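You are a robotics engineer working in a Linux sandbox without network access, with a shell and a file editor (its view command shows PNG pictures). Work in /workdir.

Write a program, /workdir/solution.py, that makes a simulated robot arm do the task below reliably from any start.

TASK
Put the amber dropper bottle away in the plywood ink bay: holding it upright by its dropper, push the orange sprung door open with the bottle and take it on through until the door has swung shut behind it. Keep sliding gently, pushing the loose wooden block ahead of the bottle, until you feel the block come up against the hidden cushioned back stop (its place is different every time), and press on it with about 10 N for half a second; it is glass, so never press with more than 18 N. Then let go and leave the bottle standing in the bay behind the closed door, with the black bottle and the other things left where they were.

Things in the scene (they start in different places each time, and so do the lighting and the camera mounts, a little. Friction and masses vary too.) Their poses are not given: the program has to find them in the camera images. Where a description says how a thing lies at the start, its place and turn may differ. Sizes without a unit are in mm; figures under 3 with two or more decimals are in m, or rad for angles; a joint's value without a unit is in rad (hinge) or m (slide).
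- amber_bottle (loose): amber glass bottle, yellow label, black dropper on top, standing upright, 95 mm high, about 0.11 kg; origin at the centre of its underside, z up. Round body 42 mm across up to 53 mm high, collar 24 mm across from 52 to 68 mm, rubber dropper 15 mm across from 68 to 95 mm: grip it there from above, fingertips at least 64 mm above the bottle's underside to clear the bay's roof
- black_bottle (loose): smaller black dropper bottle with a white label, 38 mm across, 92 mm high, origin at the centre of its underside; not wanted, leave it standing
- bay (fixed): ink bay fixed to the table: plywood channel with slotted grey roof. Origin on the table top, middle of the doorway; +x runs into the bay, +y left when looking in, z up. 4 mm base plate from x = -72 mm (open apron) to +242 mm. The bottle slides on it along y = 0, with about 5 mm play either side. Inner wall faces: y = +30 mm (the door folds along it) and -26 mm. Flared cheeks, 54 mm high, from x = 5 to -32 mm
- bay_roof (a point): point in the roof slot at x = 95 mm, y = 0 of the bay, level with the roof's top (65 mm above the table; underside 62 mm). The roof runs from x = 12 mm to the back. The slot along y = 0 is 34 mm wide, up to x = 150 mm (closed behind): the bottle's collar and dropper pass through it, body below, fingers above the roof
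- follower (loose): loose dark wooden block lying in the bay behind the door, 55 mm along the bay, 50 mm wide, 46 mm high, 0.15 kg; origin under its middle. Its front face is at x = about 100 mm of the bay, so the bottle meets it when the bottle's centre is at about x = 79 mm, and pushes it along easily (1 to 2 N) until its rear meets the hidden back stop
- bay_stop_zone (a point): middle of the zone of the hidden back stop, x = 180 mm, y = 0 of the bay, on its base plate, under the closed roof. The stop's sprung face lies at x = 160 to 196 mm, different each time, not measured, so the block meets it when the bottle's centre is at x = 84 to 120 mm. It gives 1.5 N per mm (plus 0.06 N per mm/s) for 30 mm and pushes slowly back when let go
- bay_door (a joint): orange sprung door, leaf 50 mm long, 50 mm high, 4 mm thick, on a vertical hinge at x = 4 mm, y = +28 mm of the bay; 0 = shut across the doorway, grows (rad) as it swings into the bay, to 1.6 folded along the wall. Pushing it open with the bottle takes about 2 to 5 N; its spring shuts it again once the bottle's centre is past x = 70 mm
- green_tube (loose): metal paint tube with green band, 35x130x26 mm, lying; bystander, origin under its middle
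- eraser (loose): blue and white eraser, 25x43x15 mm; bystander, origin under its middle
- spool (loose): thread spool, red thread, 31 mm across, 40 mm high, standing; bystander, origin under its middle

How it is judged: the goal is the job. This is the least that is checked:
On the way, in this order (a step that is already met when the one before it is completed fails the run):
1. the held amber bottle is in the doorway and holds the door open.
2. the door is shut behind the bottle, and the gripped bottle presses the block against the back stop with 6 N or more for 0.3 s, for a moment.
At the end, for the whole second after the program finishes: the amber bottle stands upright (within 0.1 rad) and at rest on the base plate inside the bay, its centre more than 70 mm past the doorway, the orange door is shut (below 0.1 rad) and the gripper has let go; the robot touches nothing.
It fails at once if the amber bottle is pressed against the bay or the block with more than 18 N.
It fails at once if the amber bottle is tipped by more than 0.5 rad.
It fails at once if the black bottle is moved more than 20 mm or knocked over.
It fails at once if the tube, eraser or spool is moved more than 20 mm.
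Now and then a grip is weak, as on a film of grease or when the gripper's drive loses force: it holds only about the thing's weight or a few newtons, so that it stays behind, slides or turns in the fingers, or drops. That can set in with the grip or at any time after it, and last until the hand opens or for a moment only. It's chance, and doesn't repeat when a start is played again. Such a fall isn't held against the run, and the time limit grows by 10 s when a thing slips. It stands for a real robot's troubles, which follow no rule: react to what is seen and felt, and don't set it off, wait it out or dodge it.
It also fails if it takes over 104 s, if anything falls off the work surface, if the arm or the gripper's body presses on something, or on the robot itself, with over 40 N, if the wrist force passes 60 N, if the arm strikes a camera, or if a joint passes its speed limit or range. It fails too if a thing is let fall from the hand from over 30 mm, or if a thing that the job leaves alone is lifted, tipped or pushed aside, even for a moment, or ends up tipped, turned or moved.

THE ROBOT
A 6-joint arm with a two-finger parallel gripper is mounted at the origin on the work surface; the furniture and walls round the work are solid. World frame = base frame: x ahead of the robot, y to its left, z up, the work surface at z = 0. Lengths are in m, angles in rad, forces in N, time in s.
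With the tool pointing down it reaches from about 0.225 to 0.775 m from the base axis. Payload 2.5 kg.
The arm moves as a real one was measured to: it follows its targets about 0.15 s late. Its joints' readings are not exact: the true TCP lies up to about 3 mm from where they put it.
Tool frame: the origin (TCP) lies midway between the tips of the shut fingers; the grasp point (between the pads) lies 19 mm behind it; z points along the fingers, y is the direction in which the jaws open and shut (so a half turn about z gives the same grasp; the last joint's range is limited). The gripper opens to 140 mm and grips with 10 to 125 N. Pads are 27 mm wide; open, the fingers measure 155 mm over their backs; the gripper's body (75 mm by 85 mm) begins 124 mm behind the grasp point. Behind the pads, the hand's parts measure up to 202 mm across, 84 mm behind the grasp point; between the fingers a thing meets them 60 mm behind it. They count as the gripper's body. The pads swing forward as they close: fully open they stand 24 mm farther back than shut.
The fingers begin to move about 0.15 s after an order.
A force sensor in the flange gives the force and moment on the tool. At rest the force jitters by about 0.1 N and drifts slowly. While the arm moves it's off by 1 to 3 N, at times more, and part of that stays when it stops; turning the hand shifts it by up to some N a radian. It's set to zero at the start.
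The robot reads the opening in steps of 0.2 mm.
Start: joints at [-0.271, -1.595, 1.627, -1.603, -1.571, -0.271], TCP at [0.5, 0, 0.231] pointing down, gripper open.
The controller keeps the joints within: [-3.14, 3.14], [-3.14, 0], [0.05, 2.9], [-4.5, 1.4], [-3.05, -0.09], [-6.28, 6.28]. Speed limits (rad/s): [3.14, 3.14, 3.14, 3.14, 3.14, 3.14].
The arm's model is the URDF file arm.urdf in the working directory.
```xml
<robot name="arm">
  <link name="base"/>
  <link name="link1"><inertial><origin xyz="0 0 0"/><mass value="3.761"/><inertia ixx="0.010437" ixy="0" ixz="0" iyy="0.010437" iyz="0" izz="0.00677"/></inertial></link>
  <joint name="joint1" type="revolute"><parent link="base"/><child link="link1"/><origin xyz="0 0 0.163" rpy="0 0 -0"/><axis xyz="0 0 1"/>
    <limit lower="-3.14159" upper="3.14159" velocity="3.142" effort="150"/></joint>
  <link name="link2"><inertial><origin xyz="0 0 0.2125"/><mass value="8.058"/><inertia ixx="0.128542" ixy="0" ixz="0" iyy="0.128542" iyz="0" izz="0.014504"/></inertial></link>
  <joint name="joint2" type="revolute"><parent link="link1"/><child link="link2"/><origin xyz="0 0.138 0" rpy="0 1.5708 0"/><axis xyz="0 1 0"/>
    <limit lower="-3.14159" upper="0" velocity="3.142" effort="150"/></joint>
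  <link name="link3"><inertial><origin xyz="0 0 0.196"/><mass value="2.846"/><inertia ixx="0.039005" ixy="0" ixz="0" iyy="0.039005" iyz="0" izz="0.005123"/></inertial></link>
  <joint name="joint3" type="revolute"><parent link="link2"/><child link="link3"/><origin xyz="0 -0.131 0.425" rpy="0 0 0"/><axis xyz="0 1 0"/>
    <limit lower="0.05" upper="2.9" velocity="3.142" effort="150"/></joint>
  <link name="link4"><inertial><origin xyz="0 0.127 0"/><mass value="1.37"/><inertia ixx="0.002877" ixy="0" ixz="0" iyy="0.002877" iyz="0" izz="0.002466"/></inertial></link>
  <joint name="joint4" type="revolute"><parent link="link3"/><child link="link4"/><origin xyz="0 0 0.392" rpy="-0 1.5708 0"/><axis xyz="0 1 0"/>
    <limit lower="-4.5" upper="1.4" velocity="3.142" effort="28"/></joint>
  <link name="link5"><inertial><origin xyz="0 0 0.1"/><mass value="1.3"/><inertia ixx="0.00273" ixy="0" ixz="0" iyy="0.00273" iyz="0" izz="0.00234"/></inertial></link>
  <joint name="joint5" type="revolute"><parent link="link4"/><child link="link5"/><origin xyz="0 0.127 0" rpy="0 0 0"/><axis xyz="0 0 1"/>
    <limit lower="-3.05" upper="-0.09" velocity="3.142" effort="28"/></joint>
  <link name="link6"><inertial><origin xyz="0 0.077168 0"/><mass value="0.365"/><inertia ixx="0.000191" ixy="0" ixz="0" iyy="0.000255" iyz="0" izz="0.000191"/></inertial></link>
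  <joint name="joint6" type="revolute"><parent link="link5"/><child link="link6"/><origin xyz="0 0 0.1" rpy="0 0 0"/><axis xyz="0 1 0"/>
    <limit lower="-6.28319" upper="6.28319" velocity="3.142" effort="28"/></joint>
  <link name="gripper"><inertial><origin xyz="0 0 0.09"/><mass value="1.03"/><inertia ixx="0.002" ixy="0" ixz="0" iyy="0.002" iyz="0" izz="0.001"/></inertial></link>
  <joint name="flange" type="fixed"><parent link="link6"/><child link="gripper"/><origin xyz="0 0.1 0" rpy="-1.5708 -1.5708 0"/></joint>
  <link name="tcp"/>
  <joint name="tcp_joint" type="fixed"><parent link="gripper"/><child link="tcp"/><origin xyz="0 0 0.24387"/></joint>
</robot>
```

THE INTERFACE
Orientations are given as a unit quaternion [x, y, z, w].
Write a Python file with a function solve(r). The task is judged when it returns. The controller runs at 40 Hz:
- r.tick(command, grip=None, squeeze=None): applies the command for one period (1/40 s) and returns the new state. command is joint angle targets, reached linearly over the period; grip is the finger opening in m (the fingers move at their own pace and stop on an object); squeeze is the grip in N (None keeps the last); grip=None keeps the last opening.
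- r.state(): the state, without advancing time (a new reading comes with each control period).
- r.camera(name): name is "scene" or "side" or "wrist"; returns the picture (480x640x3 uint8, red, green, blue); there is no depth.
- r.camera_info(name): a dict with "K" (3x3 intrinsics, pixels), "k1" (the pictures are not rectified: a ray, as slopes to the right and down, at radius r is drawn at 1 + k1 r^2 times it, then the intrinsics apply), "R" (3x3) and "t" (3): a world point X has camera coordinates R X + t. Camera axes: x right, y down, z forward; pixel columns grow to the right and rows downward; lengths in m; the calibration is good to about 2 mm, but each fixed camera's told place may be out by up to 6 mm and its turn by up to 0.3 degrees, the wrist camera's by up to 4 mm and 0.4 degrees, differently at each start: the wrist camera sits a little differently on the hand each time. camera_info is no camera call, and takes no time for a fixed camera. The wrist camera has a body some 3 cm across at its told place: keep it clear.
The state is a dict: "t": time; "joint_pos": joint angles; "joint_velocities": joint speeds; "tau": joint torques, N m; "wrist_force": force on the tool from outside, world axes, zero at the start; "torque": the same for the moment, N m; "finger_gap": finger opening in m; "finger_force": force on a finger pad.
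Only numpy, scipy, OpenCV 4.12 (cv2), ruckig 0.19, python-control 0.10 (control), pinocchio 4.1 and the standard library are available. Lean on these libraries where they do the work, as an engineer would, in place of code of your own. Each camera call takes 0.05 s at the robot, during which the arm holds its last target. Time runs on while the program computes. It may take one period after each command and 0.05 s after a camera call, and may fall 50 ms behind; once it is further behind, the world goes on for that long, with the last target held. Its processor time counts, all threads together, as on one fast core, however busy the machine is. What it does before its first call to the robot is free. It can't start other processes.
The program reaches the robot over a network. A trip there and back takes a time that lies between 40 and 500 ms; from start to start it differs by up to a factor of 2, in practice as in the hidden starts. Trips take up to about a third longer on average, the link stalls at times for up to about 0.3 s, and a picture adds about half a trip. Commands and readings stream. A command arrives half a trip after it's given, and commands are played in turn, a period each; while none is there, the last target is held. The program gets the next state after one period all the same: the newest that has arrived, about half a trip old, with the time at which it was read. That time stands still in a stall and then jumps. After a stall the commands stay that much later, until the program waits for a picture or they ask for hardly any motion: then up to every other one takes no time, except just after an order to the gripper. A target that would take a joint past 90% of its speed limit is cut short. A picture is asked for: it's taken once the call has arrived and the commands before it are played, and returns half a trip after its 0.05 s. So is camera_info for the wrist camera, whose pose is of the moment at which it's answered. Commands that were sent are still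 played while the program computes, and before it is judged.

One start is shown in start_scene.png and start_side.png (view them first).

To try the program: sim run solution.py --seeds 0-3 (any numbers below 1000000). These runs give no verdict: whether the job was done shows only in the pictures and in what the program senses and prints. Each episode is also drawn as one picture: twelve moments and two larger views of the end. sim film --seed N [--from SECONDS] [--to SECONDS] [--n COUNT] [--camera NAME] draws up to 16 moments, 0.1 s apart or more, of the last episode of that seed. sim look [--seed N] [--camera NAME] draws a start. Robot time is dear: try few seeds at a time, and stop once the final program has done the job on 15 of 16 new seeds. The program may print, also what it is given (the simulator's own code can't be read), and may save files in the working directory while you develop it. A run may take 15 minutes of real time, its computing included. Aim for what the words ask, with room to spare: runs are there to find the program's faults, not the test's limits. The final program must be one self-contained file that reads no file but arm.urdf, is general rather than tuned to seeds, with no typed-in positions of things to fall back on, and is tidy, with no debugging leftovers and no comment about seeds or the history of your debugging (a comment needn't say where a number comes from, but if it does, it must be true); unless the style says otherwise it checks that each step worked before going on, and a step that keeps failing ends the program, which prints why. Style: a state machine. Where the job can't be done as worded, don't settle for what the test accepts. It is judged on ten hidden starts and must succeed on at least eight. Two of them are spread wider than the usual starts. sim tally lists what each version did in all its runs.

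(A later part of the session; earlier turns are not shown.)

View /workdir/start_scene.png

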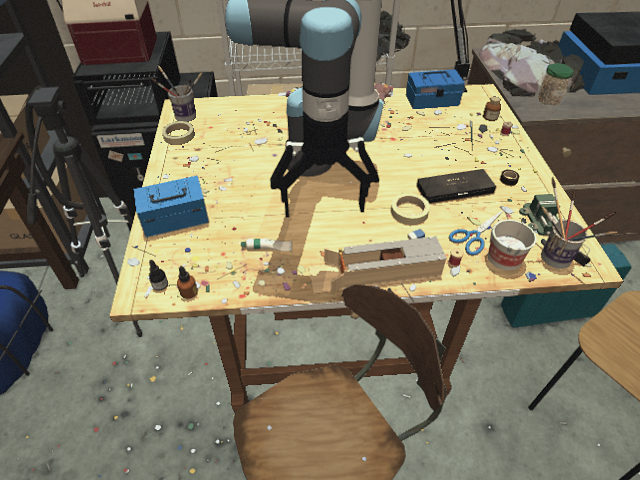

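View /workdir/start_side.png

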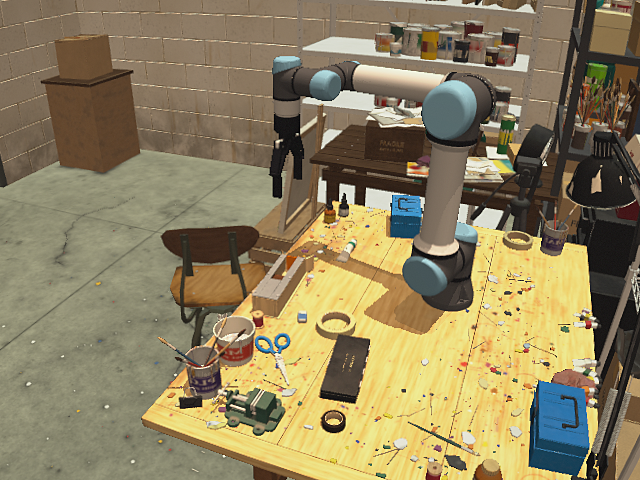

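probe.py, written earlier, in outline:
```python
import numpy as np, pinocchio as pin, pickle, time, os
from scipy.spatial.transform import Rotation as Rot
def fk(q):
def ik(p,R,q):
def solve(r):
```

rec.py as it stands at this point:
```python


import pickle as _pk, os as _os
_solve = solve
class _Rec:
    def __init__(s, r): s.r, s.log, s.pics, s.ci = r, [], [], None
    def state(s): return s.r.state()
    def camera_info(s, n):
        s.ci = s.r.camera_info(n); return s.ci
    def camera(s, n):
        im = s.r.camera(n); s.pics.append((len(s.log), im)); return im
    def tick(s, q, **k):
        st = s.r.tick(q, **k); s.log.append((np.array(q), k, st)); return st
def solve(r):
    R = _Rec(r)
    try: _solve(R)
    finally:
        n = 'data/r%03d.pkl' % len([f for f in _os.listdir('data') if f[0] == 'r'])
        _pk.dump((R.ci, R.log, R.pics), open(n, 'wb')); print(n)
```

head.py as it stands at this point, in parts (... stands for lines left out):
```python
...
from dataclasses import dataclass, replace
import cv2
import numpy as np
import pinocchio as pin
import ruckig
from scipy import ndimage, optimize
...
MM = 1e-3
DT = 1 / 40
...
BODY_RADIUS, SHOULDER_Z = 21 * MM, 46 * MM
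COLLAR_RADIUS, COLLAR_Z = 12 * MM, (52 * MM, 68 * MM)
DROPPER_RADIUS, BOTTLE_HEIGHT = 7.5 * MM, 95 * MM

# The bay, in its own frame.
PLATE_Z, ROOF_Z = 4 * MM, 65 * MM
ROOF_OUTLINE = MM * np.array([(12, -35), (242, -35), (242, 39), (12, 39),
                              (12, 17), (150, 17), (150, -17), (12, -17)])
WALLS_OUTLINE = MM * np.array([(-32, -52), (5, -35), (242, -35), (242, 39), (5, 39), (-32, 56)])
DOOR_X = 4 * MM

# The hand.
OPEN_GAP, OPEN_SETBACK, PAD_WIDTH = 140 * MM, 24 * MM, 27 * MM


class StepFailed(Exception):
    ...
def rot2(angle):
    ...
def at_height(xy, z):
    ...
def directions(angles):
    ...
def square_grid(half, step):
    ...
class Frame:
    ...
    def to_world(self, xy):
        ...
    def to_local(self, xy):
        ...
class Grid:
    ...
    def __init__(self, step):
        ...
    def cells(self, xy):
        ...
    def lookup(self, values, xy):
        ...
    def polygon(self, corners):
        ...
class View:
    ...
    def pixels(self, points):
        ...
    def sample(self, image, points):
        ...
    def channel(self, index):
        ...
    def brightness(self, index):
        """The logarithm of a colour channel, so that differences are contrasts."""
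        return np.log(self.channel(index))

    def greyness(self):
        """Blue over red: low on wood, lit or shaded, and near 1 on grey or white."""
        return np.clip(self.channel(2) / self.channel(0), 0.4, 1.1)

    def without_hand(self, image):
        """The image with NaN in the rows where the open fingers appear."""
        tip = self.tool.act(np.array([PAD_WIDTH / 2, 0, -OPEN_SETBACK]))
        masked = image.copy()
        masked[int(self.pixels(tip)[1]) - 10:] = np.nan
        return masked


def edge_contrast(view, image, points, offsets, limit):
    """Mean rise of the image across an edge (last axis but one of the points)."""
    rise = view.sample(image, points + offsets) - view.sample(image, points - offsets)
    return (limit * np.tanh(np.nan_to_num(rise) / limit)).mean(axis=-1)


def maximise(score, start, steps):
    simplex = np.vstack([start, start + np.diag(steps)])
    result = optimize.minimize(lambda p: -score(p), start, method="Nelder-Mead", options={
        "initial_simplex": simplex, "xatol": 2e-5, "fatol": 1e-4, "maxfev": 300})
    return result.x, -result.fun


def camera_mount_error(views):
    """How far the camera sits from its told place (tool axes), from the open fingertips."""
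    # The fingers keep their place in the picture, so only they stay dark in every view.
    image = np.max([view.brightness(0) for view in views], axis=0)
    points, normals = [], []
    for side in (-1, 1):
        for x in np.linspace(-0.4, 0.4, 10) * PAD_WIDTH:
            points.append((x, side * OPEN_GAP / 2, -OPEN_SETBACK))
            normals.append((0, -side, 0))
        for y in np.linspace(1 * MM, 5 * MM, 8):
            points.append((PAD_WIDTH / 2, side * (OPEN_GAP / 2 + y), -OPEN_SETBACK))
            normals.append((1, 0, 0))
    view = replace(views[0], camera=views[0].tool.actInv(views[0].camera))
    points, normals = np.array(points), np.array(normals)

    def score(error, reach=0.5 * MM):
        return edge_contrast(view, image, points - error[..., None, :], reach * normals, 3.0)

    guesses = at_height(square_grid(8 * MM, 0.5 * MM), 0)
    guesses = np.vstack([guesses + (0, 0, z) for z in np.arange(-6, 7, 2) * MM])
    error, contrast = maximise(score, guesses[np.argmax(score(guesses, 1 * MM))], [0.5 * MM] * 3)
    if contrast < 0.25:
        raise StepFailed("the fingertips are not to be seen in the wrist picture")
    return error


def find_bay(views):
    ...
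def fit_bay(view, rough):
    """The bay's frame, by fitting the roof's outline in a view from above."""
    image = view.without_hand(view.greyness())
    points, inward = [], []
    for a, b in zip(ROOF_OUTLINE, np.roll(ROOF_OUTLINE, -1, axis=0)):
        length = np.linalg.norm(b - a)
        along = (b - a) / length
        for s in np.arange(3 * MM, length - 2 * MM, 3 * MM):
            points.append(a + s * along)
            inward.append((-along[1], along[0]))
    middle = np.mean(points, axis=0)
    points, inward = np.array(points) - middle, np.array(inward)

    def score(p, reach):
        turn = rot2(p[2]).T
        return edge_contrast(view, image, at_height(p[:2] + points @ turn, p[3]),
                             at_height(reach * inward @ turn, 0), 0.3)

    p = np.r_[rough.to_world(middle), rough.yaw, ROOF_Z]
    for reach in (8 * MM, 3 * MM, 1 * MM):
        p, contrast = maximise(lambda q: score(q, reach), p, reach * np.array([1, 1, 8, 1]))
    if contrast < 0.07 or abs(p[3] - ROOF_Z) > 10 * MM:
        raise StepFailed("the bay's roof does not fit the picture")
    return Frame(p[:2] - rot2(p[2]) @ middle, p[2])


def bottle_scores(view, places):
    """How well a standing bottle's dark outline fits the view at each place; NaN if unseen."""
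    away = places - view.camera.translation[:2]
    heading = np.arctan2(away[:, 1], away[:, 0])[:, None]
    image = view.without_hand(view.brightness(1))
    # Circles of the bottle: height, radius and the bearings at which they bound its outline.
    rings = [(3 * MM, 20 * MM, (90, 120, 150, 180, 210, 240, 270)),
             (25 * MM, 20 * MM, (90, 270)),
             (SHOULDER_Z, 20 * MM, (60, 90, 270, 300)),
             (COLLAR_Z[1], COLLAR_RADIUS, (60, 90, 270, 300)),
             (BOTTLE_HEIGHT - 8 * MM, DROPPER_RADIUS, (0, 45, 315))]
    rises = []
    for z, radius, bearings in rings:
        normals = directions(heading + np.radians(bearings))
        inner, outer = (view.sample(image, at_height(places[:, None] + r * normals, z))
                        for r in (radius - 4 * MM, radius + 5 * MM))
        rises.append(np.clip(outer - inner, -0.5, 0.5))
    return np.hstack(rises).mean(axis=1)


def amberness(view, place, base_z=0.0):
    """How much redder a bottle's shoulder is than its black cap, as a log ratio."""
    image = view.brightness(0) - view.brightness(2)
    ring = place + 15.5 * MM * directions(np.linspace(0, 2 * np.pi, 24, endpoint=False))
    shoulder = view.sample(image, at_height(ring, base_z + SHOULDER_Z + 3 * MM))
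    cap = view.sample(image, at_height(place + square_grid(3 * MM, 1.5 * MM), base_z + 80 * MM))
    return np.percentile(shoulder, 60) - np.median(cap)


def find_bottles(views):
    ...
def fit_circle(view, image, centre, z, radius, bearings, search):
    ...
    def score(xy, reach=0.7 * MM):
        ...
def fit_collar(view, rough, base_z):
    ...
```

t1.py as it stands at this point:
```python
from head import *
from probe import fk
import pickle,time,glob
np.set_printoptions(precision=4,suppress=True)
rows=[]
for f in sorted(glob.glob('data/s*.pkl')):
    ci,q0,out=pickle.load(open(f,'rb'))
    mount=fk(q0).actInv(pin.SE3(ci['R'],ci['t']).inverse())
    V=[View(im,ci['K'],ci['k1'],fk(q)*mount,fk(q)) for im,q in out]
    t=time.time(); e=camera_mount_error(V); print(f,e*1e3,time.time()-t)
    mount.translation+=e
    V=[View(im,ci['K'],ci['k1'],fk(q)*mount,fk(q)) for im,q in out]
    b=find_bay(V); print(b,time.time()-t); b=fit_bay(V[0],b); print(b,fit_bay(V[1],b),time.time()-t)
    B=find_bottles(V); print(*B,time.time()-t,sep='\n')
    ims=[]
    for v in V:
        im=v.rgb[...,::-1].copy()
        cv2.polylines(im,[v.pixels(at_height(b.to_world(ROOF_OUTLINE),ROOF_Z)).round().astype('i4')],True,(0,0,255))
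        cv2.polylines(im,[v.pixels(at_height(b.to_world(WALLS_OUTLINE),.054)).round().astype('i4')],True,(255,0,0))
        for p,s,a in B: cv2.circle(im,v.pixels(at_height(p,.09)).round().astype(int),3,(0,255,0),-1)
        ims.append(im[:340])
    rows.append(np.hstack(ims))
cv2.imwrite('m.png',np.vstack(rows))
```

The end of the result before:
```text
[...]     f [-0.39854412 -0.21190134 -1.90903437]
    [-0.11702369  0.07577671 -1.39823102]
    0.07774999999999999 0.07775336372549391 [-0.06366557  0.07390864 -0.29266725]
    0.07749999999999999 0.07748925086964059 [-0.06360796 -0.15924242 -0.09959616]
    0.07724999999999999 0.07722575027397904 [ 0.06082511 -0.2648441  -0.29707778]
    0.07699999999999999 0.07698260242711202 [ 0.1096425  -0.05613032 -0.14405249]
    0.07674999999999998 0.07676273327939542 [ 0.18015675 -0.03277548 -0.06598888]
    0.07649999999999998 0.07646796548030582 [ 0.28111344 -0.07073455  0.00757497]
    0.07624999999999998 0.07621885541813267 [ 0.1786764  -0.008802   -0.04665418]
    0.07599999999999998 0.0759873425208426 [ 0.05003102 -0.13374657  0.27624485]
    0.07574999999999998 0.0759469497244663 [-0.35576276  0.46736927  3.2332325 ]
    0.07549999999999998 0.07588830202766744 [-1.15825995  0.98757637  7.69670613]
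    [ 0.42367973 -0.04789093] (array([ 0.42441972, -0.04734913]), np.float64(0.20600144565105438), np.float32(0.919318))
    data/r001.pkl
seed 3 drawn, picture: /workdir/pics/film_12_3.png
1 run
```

```bash
cd /workdir; cat > ld.py <<'E'
import pickle,numpy as np,cv2,pinocchio as pin
from probe import fk
def load(n):
    ci,log,pics=pickle.load(open('data/r%03d.pkl'%n,'rb'))
    t=np.array([l[2]['t'] for l in log]); P=np.array([fk(l[2]['joint_pos']).translation for l in log]); C=np.array([fk(l[0]).translation for l in log])
    F=np.array([l[2]['wrist_force'] for l in log]); M=np.array([l[2]['torque'] for l in log]); G=np.array([(l[2]['finger_gap'],l[2]['finger_force']) for l in log])
    return ci,log,pics,t,P,C,F,M,G
def plot(t,rows,fn,W=1800,H=220):
    out=[]
    for name,Y in rows:
        Y=Y.reshape(len(t),-1); im=np.full((H,W,3),255,'u1'); lo,hi=Y.min(),Y.max()+1e-9
        X=(t-t[0])/(t[-1]-t[0])*(W-1)
        for s in range(int(t[0])+1,int(t[-1])+1):
            x=int((s-t[0])/(t[-1]-t[0])*W); cv2.line(im,(x,0),(x,H),(235,)*3)
            if s%2==0: cv2.putText(im,str(s),(x,H-3),0,.4,(0,0,0))
        y0=int((hi)/(hi-lo)*(H-20)+10); cv2.line(im,(0,y0),(W,y0),(180,)*3)
        for y,c in zip(Y.T,[(0,0,255),(0,150,0),(255,0,0)]):
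            cv2.polylines(im,[np.c_[X,(hi-y)/(hi-lo)*(H-20)+10].astype('i4')],False,c)
        cv2.putText(im,f'{name} {lo:.3f}..{hi:.3f}',(5,14),0,.5,(0,0,0)); im[-1]=0; out.append(im)
    cv2.imwrite(fn,np.vstack(out))
E
python3 -c "
from ld import *
ci,log,pics,t,P,C,F,M,G=load(1); k=t>14
plot(t[k],[('P',P[k]-P[k][0]),('lead',np.clip(C-P,-.006,.006)[k]),('F',F[k]),('M',M[k]),('gap',np.minimum(G[k,0],.02)),('ff',G[k,1])],'m.png')
ims=[]
for n in (0,1):
  pics=load(n)[2]
  ims+=[cv2.resize(pics[5][1][50:210,240:400],None,fx=2.4,fy=2.4)]+[cv2.resize(p[1][170:330,205:365],None,fx=2.4,fy=2.4) for p in pics[6:]]
ims+=[ims[0]*0]*(-len(ims)%5)
cv2.imwrite('m1.png',np.vstack([np.hstack(ims[i:i+5]) for i in range(0,len(ims),5)])[...,::-1])
"
```

View /workdir/m.png

View /workdir/m1.png

View /workdir/pics/film_11_14.png

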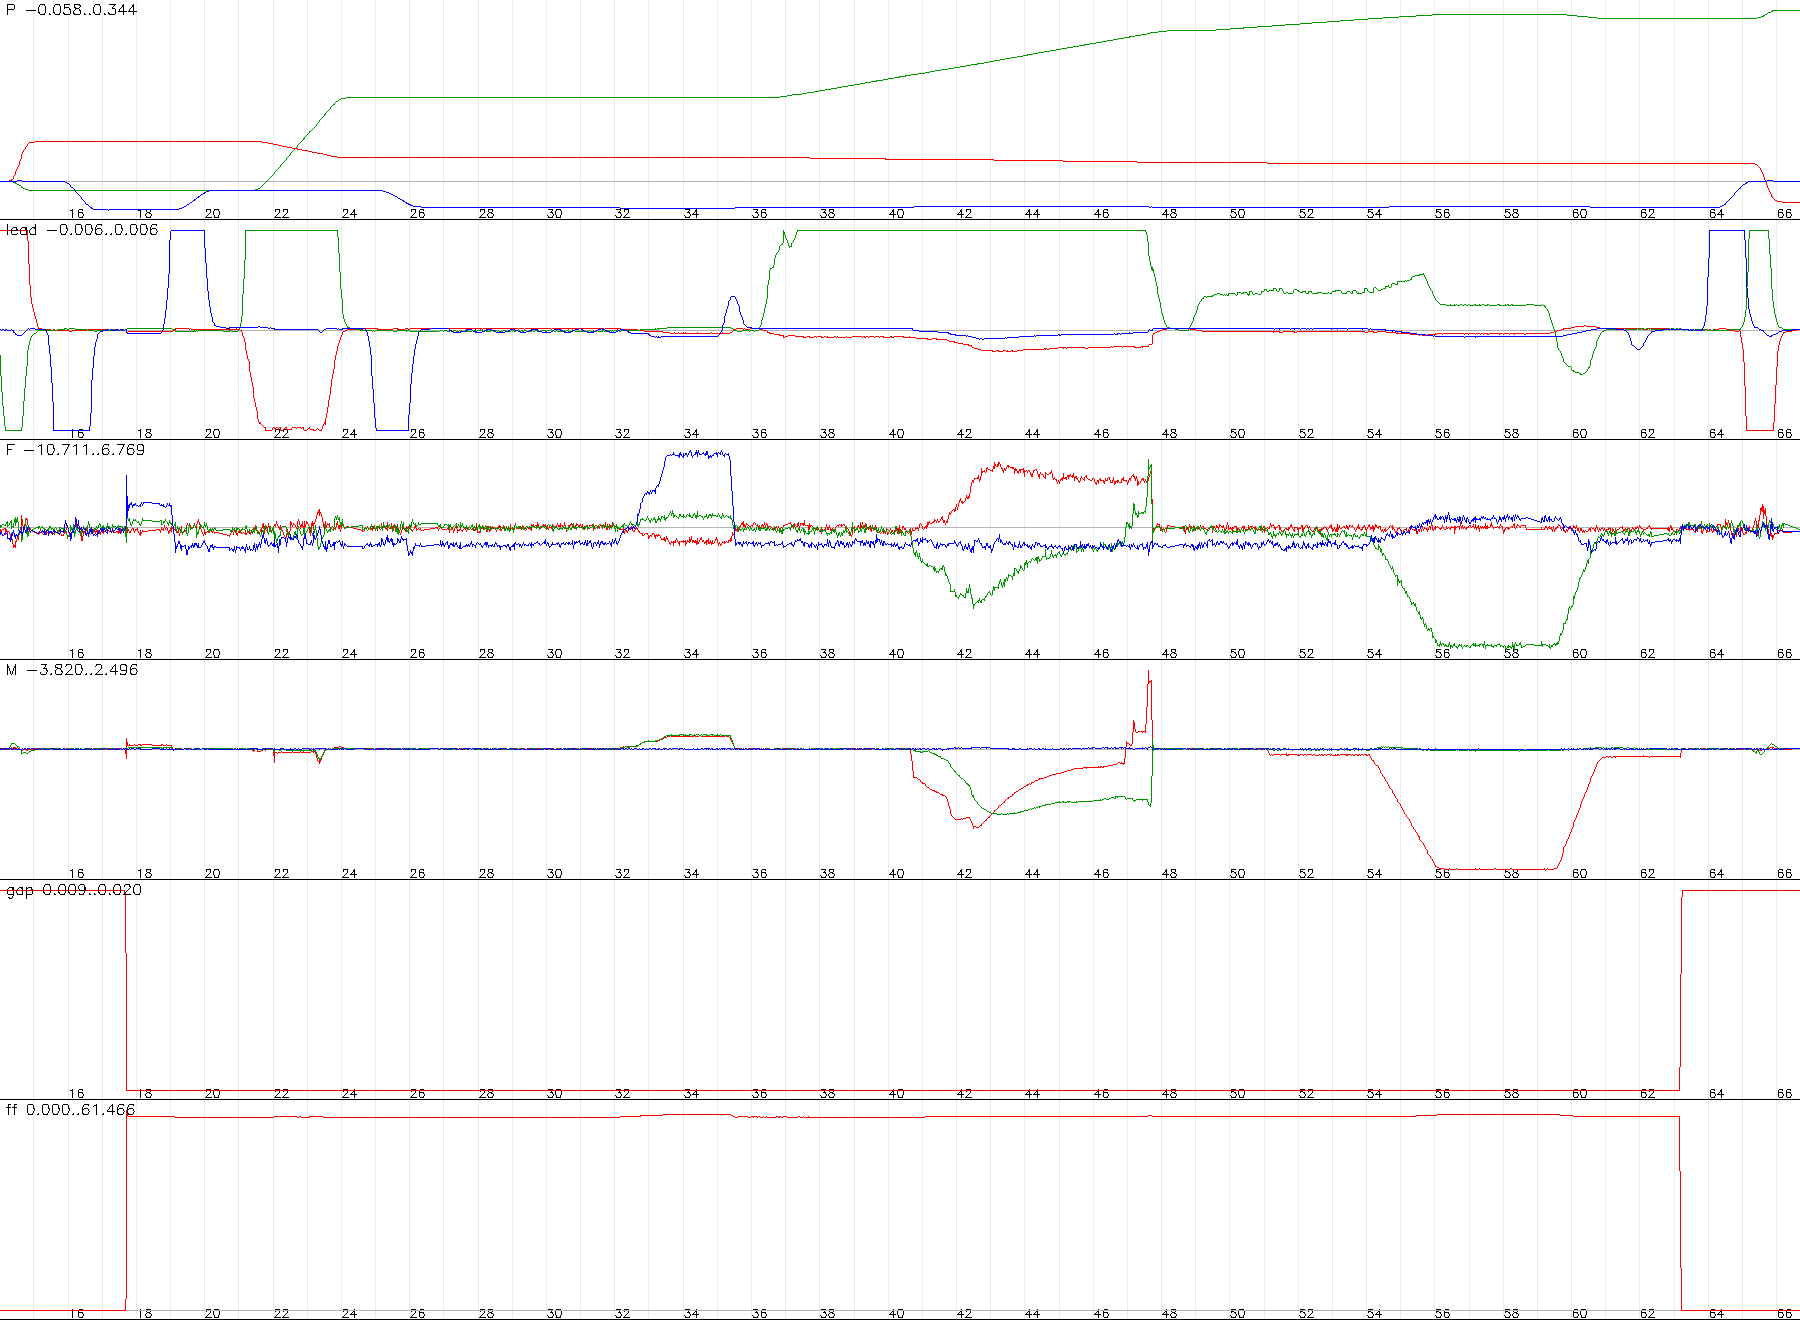

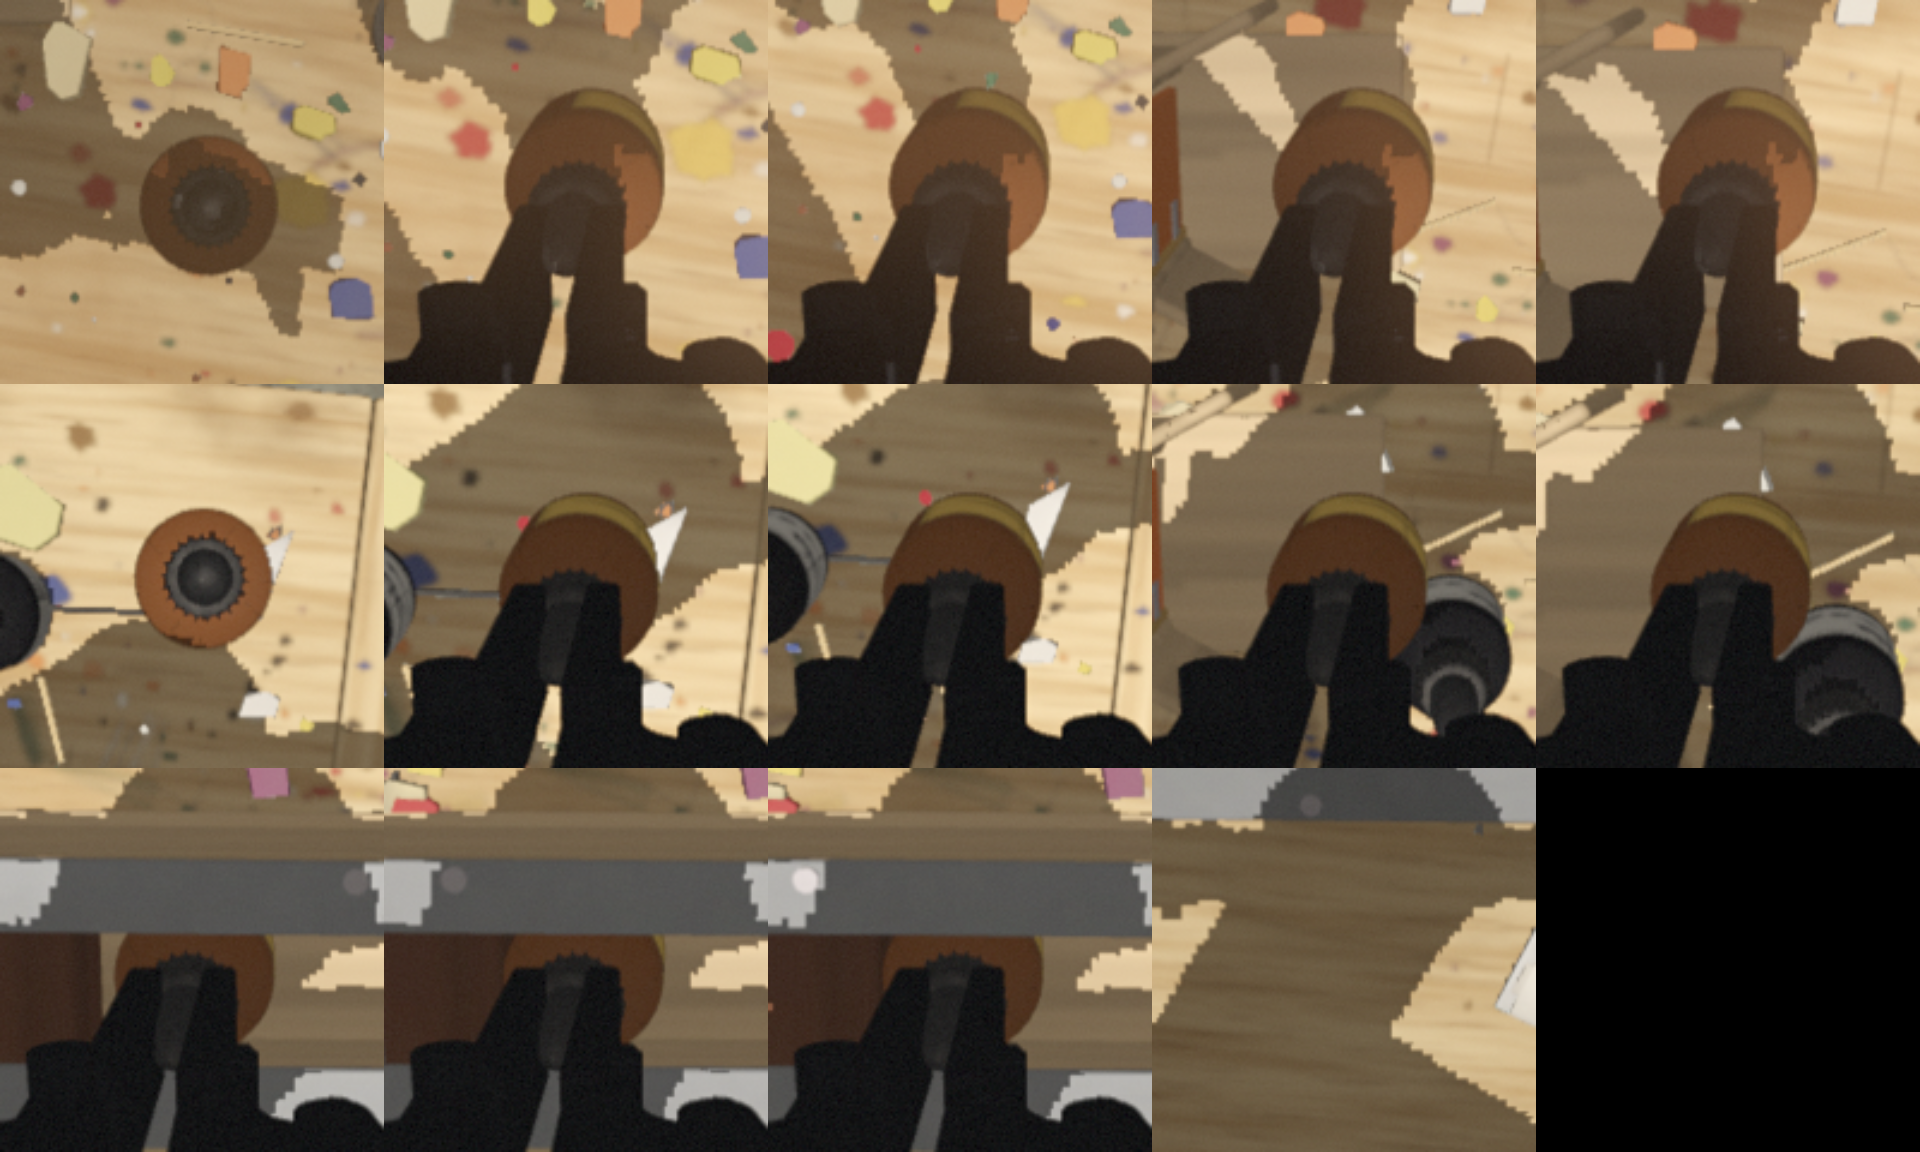

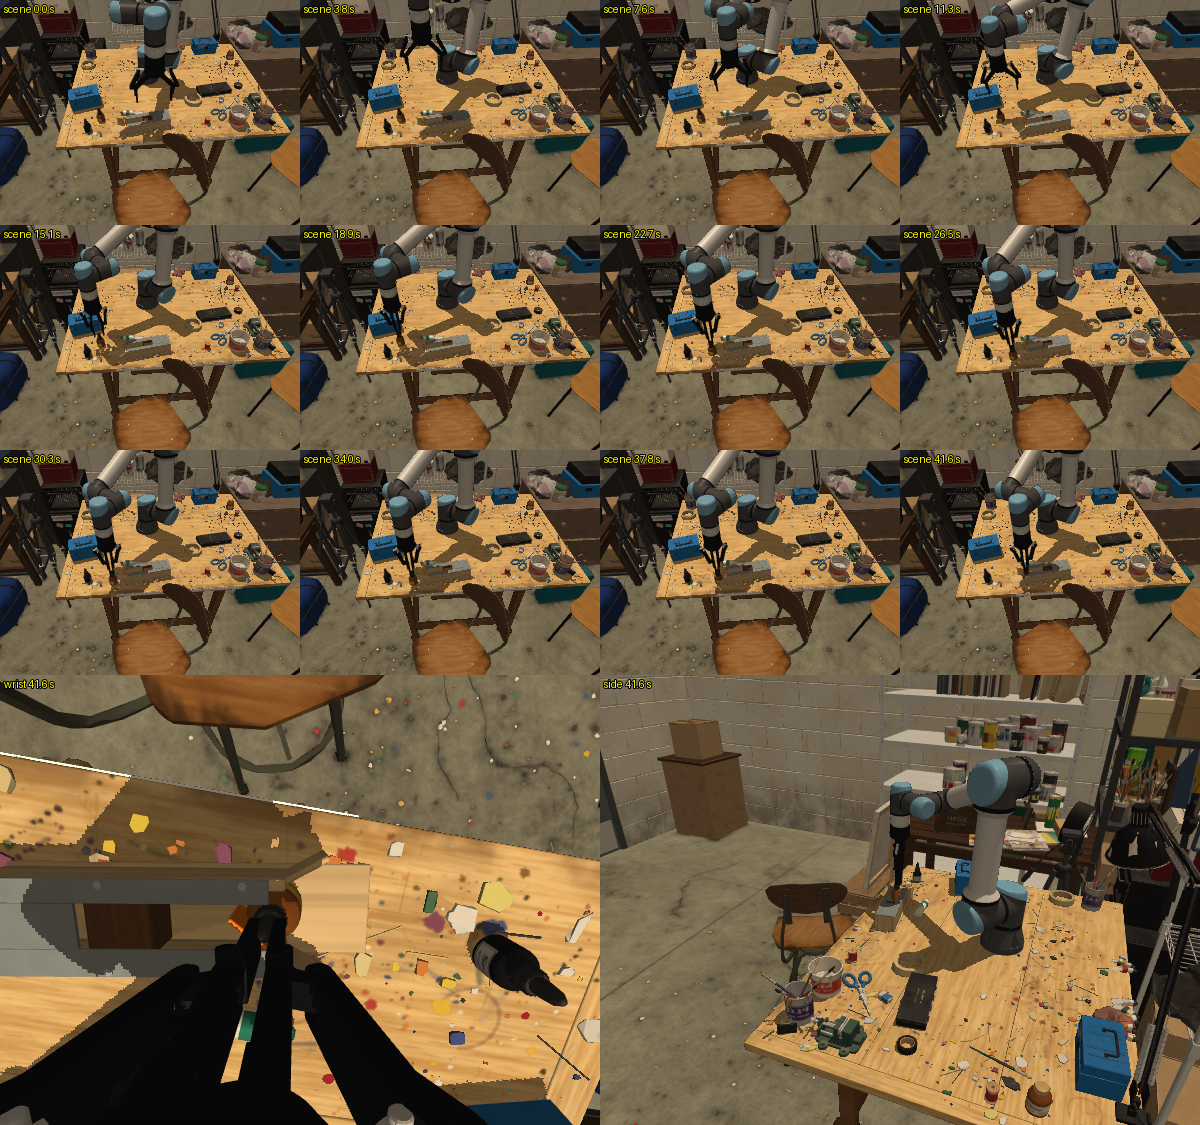

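```bash
cd /workdir; python3 - <<'E'
s=open('head.py').read()
def cut(s,a,b):
    i=s.index(a); j=s.index(b,i) if b else len(s); return s[:i],s[j:]
s=s.replace('''    def without_hand(self, image):
        """The image with NaN in the rows where the open fingers appear."""
        tip = self.tool.act(np.array([PAD_WIDTH / 2, 0, -OPEN_SETBACK]))
        masked = image.copy()
        masked[int(self.pixels(tip)[1]) - 10:] = np.nan
''','''    def redness(self):
        """Red over green, as a logarithm: high on amber glass and on the orange door."""
        return self.brightness(0) - self.brightness(1)

    def fingertip_row(self):
        return int(self.pixels(self.tool.act(np.array([PAD_WIDTH / 2, 0, 0])))[1])

    def without_hand(self, image):
        """The image with NaN in the rows where the fingers appear."""
        masked = image.copy()
        masked[self.fingertip_row() - 2:] = np.nan
''')
a,b=cut(s,'def edge_contrast','def camera_mount_error')
s=a+'''def edge_contrast(view, image, points, offsets, limit):
    """Mean rise of the image from points - offsets to points + offsets, softly limited."""
    rise = view.sample(image, points + offsets) - view.sample(image, points - offsets)
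    return (limit * np.tanh(np.nan_to_num(rise) / limit)).mean(axis=-1)


def nearest_edges(view, image, points, normals, reach, least_rise):
    """The points, moved along their normals to the image's steepest rise, and which have one."""
    shifts = np.arange(-reach, reach, 0.1 * MM)
    tried = points[:, None] + shifts[:, None] * normals[:, None]
    across = 1 * MM * normals[:, None]
    rise = np.nan_to_num(view.sample(image, tried + across) - view.sample(image, tried - across))
    best, rows = rise.argmax(axis=1), np.arange(len(points))
    found = (rise[rows, best] > least_rise) & (best > 0) & (best < len(shifts) - 1)
    return tried[rows, best], found


def robust_fit(residuals, start):
    """The parameters that fit best, and how many residuals are then within a millimetre."""
    fit = optimize.least_squares(residuals, start, loss="cauchy", f_scale=0.5 * MM)
    return fit.x, int((np.abs(fit.fun) < 1 * MM).sum())


'''+b
s=s.replace('''    error, contrast = maximise(score, guesses[np.argmax(score(guesses, 1 * MM))], [0.5 * MM] * 3)
    if contrast < 0.25:
        raise StepFailed("the fingertips are not to be seen in the wrist picture")
    return error
''','''    best = guesses[np.argmax(score(guesses, 1 * MM))]
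    fit = optimize.minimize(lambda error: -score(error), best, method="Nelder-Mead", options={
        "initial_simplex": np.vstack([best, best + 0.5 * MM * np.eye(3)]), "xatol": 0.02 * MM})
    if -fit.fun < 0.15:
        raise StepFailed("the fingertips are not to be seen in the wrist picture")
    return fit.x
''')
a,b=cut(s,'    middle = np.mean(points','def bottle_scores')
s=a+'''    points, inward = np.array(points), np.array(inward)

    bay, scale = rough, 1.0
    for reach in (14 * MM, 6 * MM, 3 * MM):
        edges, found = nearest_edges(view, image, at_height(bay.to_world(points), ROOF_Z),
                                     at_height(inward @ rot2(bay.yaw).T, 0), reach, 0.06)
        below = view.camera.translation[:2]

        def residuals(p):
            # The scale takes up an error in the camera's height above the roof.
            local = Frame(p[:2], p[2]).to_local(below + p[3] * (edges[:, :2] - below))
            return ((local - points) * inward).sum(axis=1)[found]

        if found.sum() < len(points) / 3:
            raise StepFailed("too little of the bay's roof is to be seen")
        p, agreeing = robust_fit(residuals, np.r_[bay.origin, bay.yaw, scale])
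        bay, scale = Frame(p[:2], p[2]), p[3]
    if agreeing < len(points) / 3 or abs(scale - 1) > 0.04:
        raise StepFailed("the bay's roof does not fit the picture")
    return bay


'''+b
a,b=cut(s,'def amberness',None)
s=a+'''def amberness(view, place):
    """How much redder a bottle's shoulder is than its black cap."""
    image = view.redness()
    ring = place + 15.5 * MM * directions(np.linspace(0, 2 * np.pi, 24, endpoint=False))
    shoulder = view.sample(image, at_height(ring, SHOULDER_Z + 3 * MM))
    cap = view.sample(image, at_height(place + square_grid(3 * MM, 1.5 * MM), 80 * MM))
    return np.percentile(shoulder, 60) - np.median(cap)


def find_bottles(views, bay):
    """Rough places of the amber bottle and of the other bottles standing outside the bay."""
    grid = Grid(4 * MM)
    in_bay = grid.polygon(bay.to_world(WALLS_OUTLINE)).ravel()
    places = grid.xy.reshape(-1, 2)[~in_bay]
    scores = np.array([bottle_scores(view, places) for view in views])
    seen = np.isfinite(scores)
    score = np.nansum(scores, axis=0) / (seen.sum(axis=0) + 0.3)
    bottles, colours = [], []
    while score.max() > 0.22 and len(bottles) < 4:
        best = np.argmax(score)
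        near = np.linalg.norm(places - places[best], axis=1) < 34 * MM
        place = places[near & (score > 0.9 * score[best])].mean(axis=0)
        bottles.append(place)
        colours.append(np.nanmedian([amberness(v, place) for v, ok in zip(views, seen[:, best]) if ok]))
        score[near] = 0
    if len(bottles) < 2 or np.nanmax(colours) < 0.08:
        raise StepFailed("the amber and the black bottle are not both seen standing")
    return bottles.pop(np.nanargmax(colours)), bottles


def fit_bottle(view, rough, base_z):
    """The amber bottle's place, from the ring of glass round its collar, seen from above."""
    image = view.redness()
    outward = np.tile(directions(np.linspace(0, 2 * np.pi, 48, endpoint=False)), (2, 1))
    radii = np.repeat([COLLAR_RADIUS, BODY_RADIUS], 48)
    heights = base_z + np.repeat([np.mean(COLLAR_Z), SHOULDER_Z], 48)
    into_glass = at_height(np.repeat([1, -1], 48)[:, None] * outward, 0)

    def rims(centre):
        return at_height(centre[..., None, :] + radii[:, None] * outward, heights)

    guesses = rough + square_grid(24 * MM, 1.5 * MM)
    place = guesses[np.argmax(edge_contrast(view, image, rims(guesses), 2.5 * MM * into_glass, 0.2))]
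    edges, found = nearest_edges(view, image, rims(place), into_glass, 3 * MM, 0.04)
    if found.sum() >= 40:
        place, agreeing = robust_fit(
            lambda centre: (np.linalg.norm(edges[:, :2] - centre, axis=1) - radii)[found], place)
        if agreeing >= 40:
            return place
    raise StepFailed("the amber bottle is not seen standing where it should be")


def shift_in_hand(reference, view):
    """How many pixels the held bottle has moved since the reference view."""
    zoom, search = 4, 8
    rim = (BODY_RADIUS + 2 * MM) * directions(np.linspace(0, 2 * np.pi, 32))
    rim = rim + reference.tool.translation[:2]
    base_z = reference.tool.translation[2] - GRIP_Z
    outline = reference.pixels(np.vstack([at_height(rim, base_z), at_height(rim, base_z + SHOULDER_Z)]))
    mask = cv2.fillConvexPoly(np.zeros(view.rgb.shape[:2], np.uint8),
                              cv2.convexHull(np.round(outline).astype(np.int32)), 1)
    mask[reference.fingertip_row() - 2:] = 0
    x, y, w, h = cv2.boundingRect(mask)

    def crop(image, margin):
        part = image[y - margin:y + h + margin, x - margin:x + w + margin]
        return cv2.resize(part, None, fx=zoom, fy=zoom)

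    match = cv2.matchTemplate(crop(view.redness(), search), crop(reference.redness(), 0),
                              cv2.TM_CCOEFF_NORMED, mask=crop(mask, 0))
    _, likeness, _, peak = cv2.minMaxLoc(np.nan_to_num(match))
    return np.linalg.norm(np.array(peak) / zoom - search) if likeness > 0.5 else np.inf


def door_is_shut(view, bay):
    """Whether the orange top edge of the door lies across the doorway."""
    image = view.without_hand(view.brightness(0) - view.brightness(2))
    xs, ys = np.arange(-16, 11) * MM, np.arange(-18, 5, 2) * MM
    points = bay.to_world(np.stack(np.meshgrid(xs, ys, indexing="ij"), axis=-1))
    profile = np.median(np.nan_to_num(view.sample(image, at_height(points, DOOR_TOP_Z))), axis=1)
    at_door = np.abs(xs - DOOR_X) < 5 * MM
    return profile[at_door].max() - np.median(profile[xs < -6 * MM]) > 0.12


# ---------------------------------------------------------------------- route planning

class ClutterMap:
    """Where the carried bottle has room, for each height at which it may be carried."""

    def __init__(self, views, bay, amber, other_bottles):
        self.grid = grid = Grid(2 * MM)
        plans = np.array([view.sample(view.without_hand(view.greyness()), at_height(grid.xy, 13 * MM))
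                          for view in views])
        seen = np.isfinite(plans).any(axis=0)
        # The least over the views drops what only leans over a place in one of them.
        grey = np.nan_to_num(np.fmin.reduce(plans, axis=0)) > np.nanpercentile(plans, 25) + 0.16
        walls = grid.polygon(bay.to_world(WALLS_OUTLINE))
        grey &= ~walls & ~self.disc(amber, BODY_RADIUS + 3 * MM)

        tall = walls | self.wider_than(grey, 50 * MM)
        for place in other_bottles:
            tall |= self.disc(place, BODY_RADIUS)
        low, longest = ~seen, 0.0
        labels, count = ndimage.label(self.wider_than(grey & ~tall, 14 * MM))
        for label in range(1, count + 1):
            blob = labels == label
            length = max(cv2.minAreaRect(np.argwhere(blob).astype(np.float32))[1]) * grid.step
            if length > 36 * MM:  # Anything shorter is a flake of paint.
                low |= blob
                longest = max(longest, length)

        self.room = {OVER_TUBE_LIFT: self.room_around(tall)}
        if longest > 80 * MM:  # The bottle goes low only when the tube is on the map.
            self.room[LOW_LIFT] = self.room_around(tall | low)

    def disc(self, centre, radius):
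        return np.linalg.norm(self.grid.xy - centre, axis=-1) < radius

    def wider_than(self, mask, width):
        size = int(width / self.grid.step) | 1
        kernel = cv2.getStructuringElement(cv2.MORPH_ELLIPSE, (size, size))
        return cv2.morphologyEx(mask.astype(np.uint8), cv2.MORPH_OPEN, kernel) > 0

    def room_around(self, obstacles):
        return ndimage.distance_transform_edt(~obstacles) * self.grid.step - BODY_RADIUS

    def route(self, start, goal):
        """The lowest lift that has a clear route with at most one bend, and its waypoints."""
        bends = (start + goal) / 2 + square_grid(0.16, 0.01)
        share = np.linspace(0, 1, 60)[:, None, None]
        paths = np.concatenate([start + share * (bends - start), bends + share * (goal - bends)])
        steps = np.linalg.norm(np.diff(paths, axis=0), axis=-1)
        from_ends = np.minimum(*(np.linalg.norm(paths - end, axis=-1) for end in (start, goal)))
        for lift in sorted(self.room):
            room = self.grid.lookup(self.room[lift], paths)
            at_ends = max(min(room[0, 0], room[-1, 0]), 2 * MM)
            clear = (room >= np.minimum(at_ends - 1.5 * MM + 0.2 * from_ends, 10 * MM)).all(axis=0)
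            if clear.any():
                tightness = np.clip(1 - room[1:] / (25 * MM), 0, None) ** 2
                cost = (steps * (1 + 12 * tightness)).sum(axis=0)
                return lift, [bends[np.argmin(np.where(clear, cost, np.inf))], goal]
        return OVER_ALL_LIFT, [goal]
'''
s=s.replace('DOOR_X = 4 * MM','DOOR_X, DOOR_TOP_Z = 4 * MM, 55 * MM')
s=s.replace('''27 * MM

''','''27 * MM
GRIP_Z = 72 * MM                # fingertips above the bottle's underside

# Heights of the carried bottle's underside.
LOW_LIFT, OVER_TUBE_LIFT, OVER_ALL_LIFT = 9 * MM, 38 * MM, 105 * MM

''',1)
open('head.py','w').write(s)
E
cat > t2.py <<'E'
import sys,time
from head import *
from ld import *
np.set_printoptions(precision=4,suppress=True)
def views(n):
    ci,log,pics=load(n)[:3]
    q0=log[0][2]['joint_pos']; mount=fk(q0).actInv(pin.SE3(ci['R'],ci['t']).inverse())
    mk=lambda:[View(im,ci['K'],ci['k1'],fk(log[i][2]['joint_pos'])*mount,fk(log[i][2]['joint_pos'])) for i,im in pics]
    mount.translation+=camera_mount_error(mk()[:3]); return mk()
def draw(V,bay,a,o):
    t=time.time(); cm=ClutterMap(V[:3],bay,a,o); lift,w=cm.route(a,bay.to_world((-.048,0))); print('route',lift,w,time.time()-t)
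    g=cm.grid; im=np.dstack([np.nan_to_num(V[1].sample(V[1].channel(c),at_height(g.xy,.013))) for c in (2,1,0)]).clip(0,255).astype('u1')
    im=cv2.resize(im,None,fx=1.3,fy=1.3)
    for k,c in ((LOW_LIFT,(0,0,255)),(OVER_TUBE_LIFT,(255,0,0))):
        if k in cm.room: cv2.drawContours(im,[(x*1.3).astype('i4') for x in cv2.findContours((cm.room[k]<-.0205).astype('u1'),1,1)[0]],-1,c)
    cv2.polylines(im,[(1.3*g.cells(np.array([a]+w))[:,::-1]).astype('i4')],False,(0,255,0) if lift<.01 else (255,0,255),2); return im[:240]
if __name__=='__main__':
  out=[]
  for n in (0,1):
    V=views(n); bay=find_bay(V[:3]); a,o=find_bottles(V[:3],bay); print(a,o)
    for v in V[3:5]: print(fit_bay(v,bay))
    bay=fit_bay(V[4],bay); print(fit_bottle(V[5],a,0)); out.append(draw(V,bay,a,o))
    print([shift_in_hand(V[6],v) for v in V[7:10]],[door_is_shut(v,bay) for v in V[3:5]+V[10:]])
    if n: print(fit_bottle(V[-1],np.array([.424,-.048]),.004))
  import glob
  for f in sorted(glob.glob('data/s*.pkl')):
    ci,q0,o=pickle.load(open(f,'rb'))
    mount=fk(q0).actInv(pin.SE3(ci['R'],ci['t']).inverse())
    V=[View(im,ci['K'],ci['k1'],fk(q)*mount,fk(q)) for im,q in o]
    bay=fit_bay(V[1],find_bay(V)); a,o=find_bottles(V,bay); print(a,o); out.append(draw(V,bay,a,o))
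  cv2.imwrite('m.png',np.vstack([np.hstack(out[i:i+3]) for i in (0,3)]))
  t,P,C,F=load(0)[3:7]; print(np.c_[t,P*1e3,F][-30::2])
E
python3 t2.py
```

View /workdir/m.png

```text
[ 0.3647 -0.2773] [array([ 0.4347, -0.338 ])]
Frame(origin=array([ 0.4453, -0.1483]), yaw=np.float64(1.716793838920755))
Frame(origin=array([ 0.4468, -0.1478]), yaw=np.float64(1.7153141844503628))
[ 0.3646 -0.28  ]
route 0.105 [array([ 0.4537, -0.1953])] 0.08949565887451172
[np.float64(0.25), np.float64(0.3535533905932738), np.float64(0.5590169943749475)] [np.True_, np.True_]
[ 0.4647 -0.3893] [array([ 0.454, -0.324])]
Frame(origin=array([ 0.4293, -0.1429]), yaw=np.float64(1.634289490602077))
Frame(origin=array([ 0.4309, -0.1425]), yaw=np.float64(1.6342681148730391))
[ 0.4678 -0.3947]
route 0.105 [array([ 0.4339, -0.1904])] 0.07280993461608887
[np.float64(0.9013878188659973), np.float64(0.7905694150420949), np.float64(0.7905694150420949)] [np.True_, np.True_, np.False_, np.False_, np.False_, np.True_]
Traceback (most recent call last):
  File "/workdir/t2.py", line 24, in <module>
    if n: print(fit_bottle(V[-1],np.array([.424,-.048]),.004))
                ~~~~~~~~~~^^^^^^^^^^^^^^^^^^^^^^^^^^^^^^^^^^^
  File "/workdir/head.py", line 321, in fit_bottle
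    raise StepFailed("the amber bottle is not seen standing where it should be")
head.StepFailed: the amber bottle is not seen standing where it should be
```

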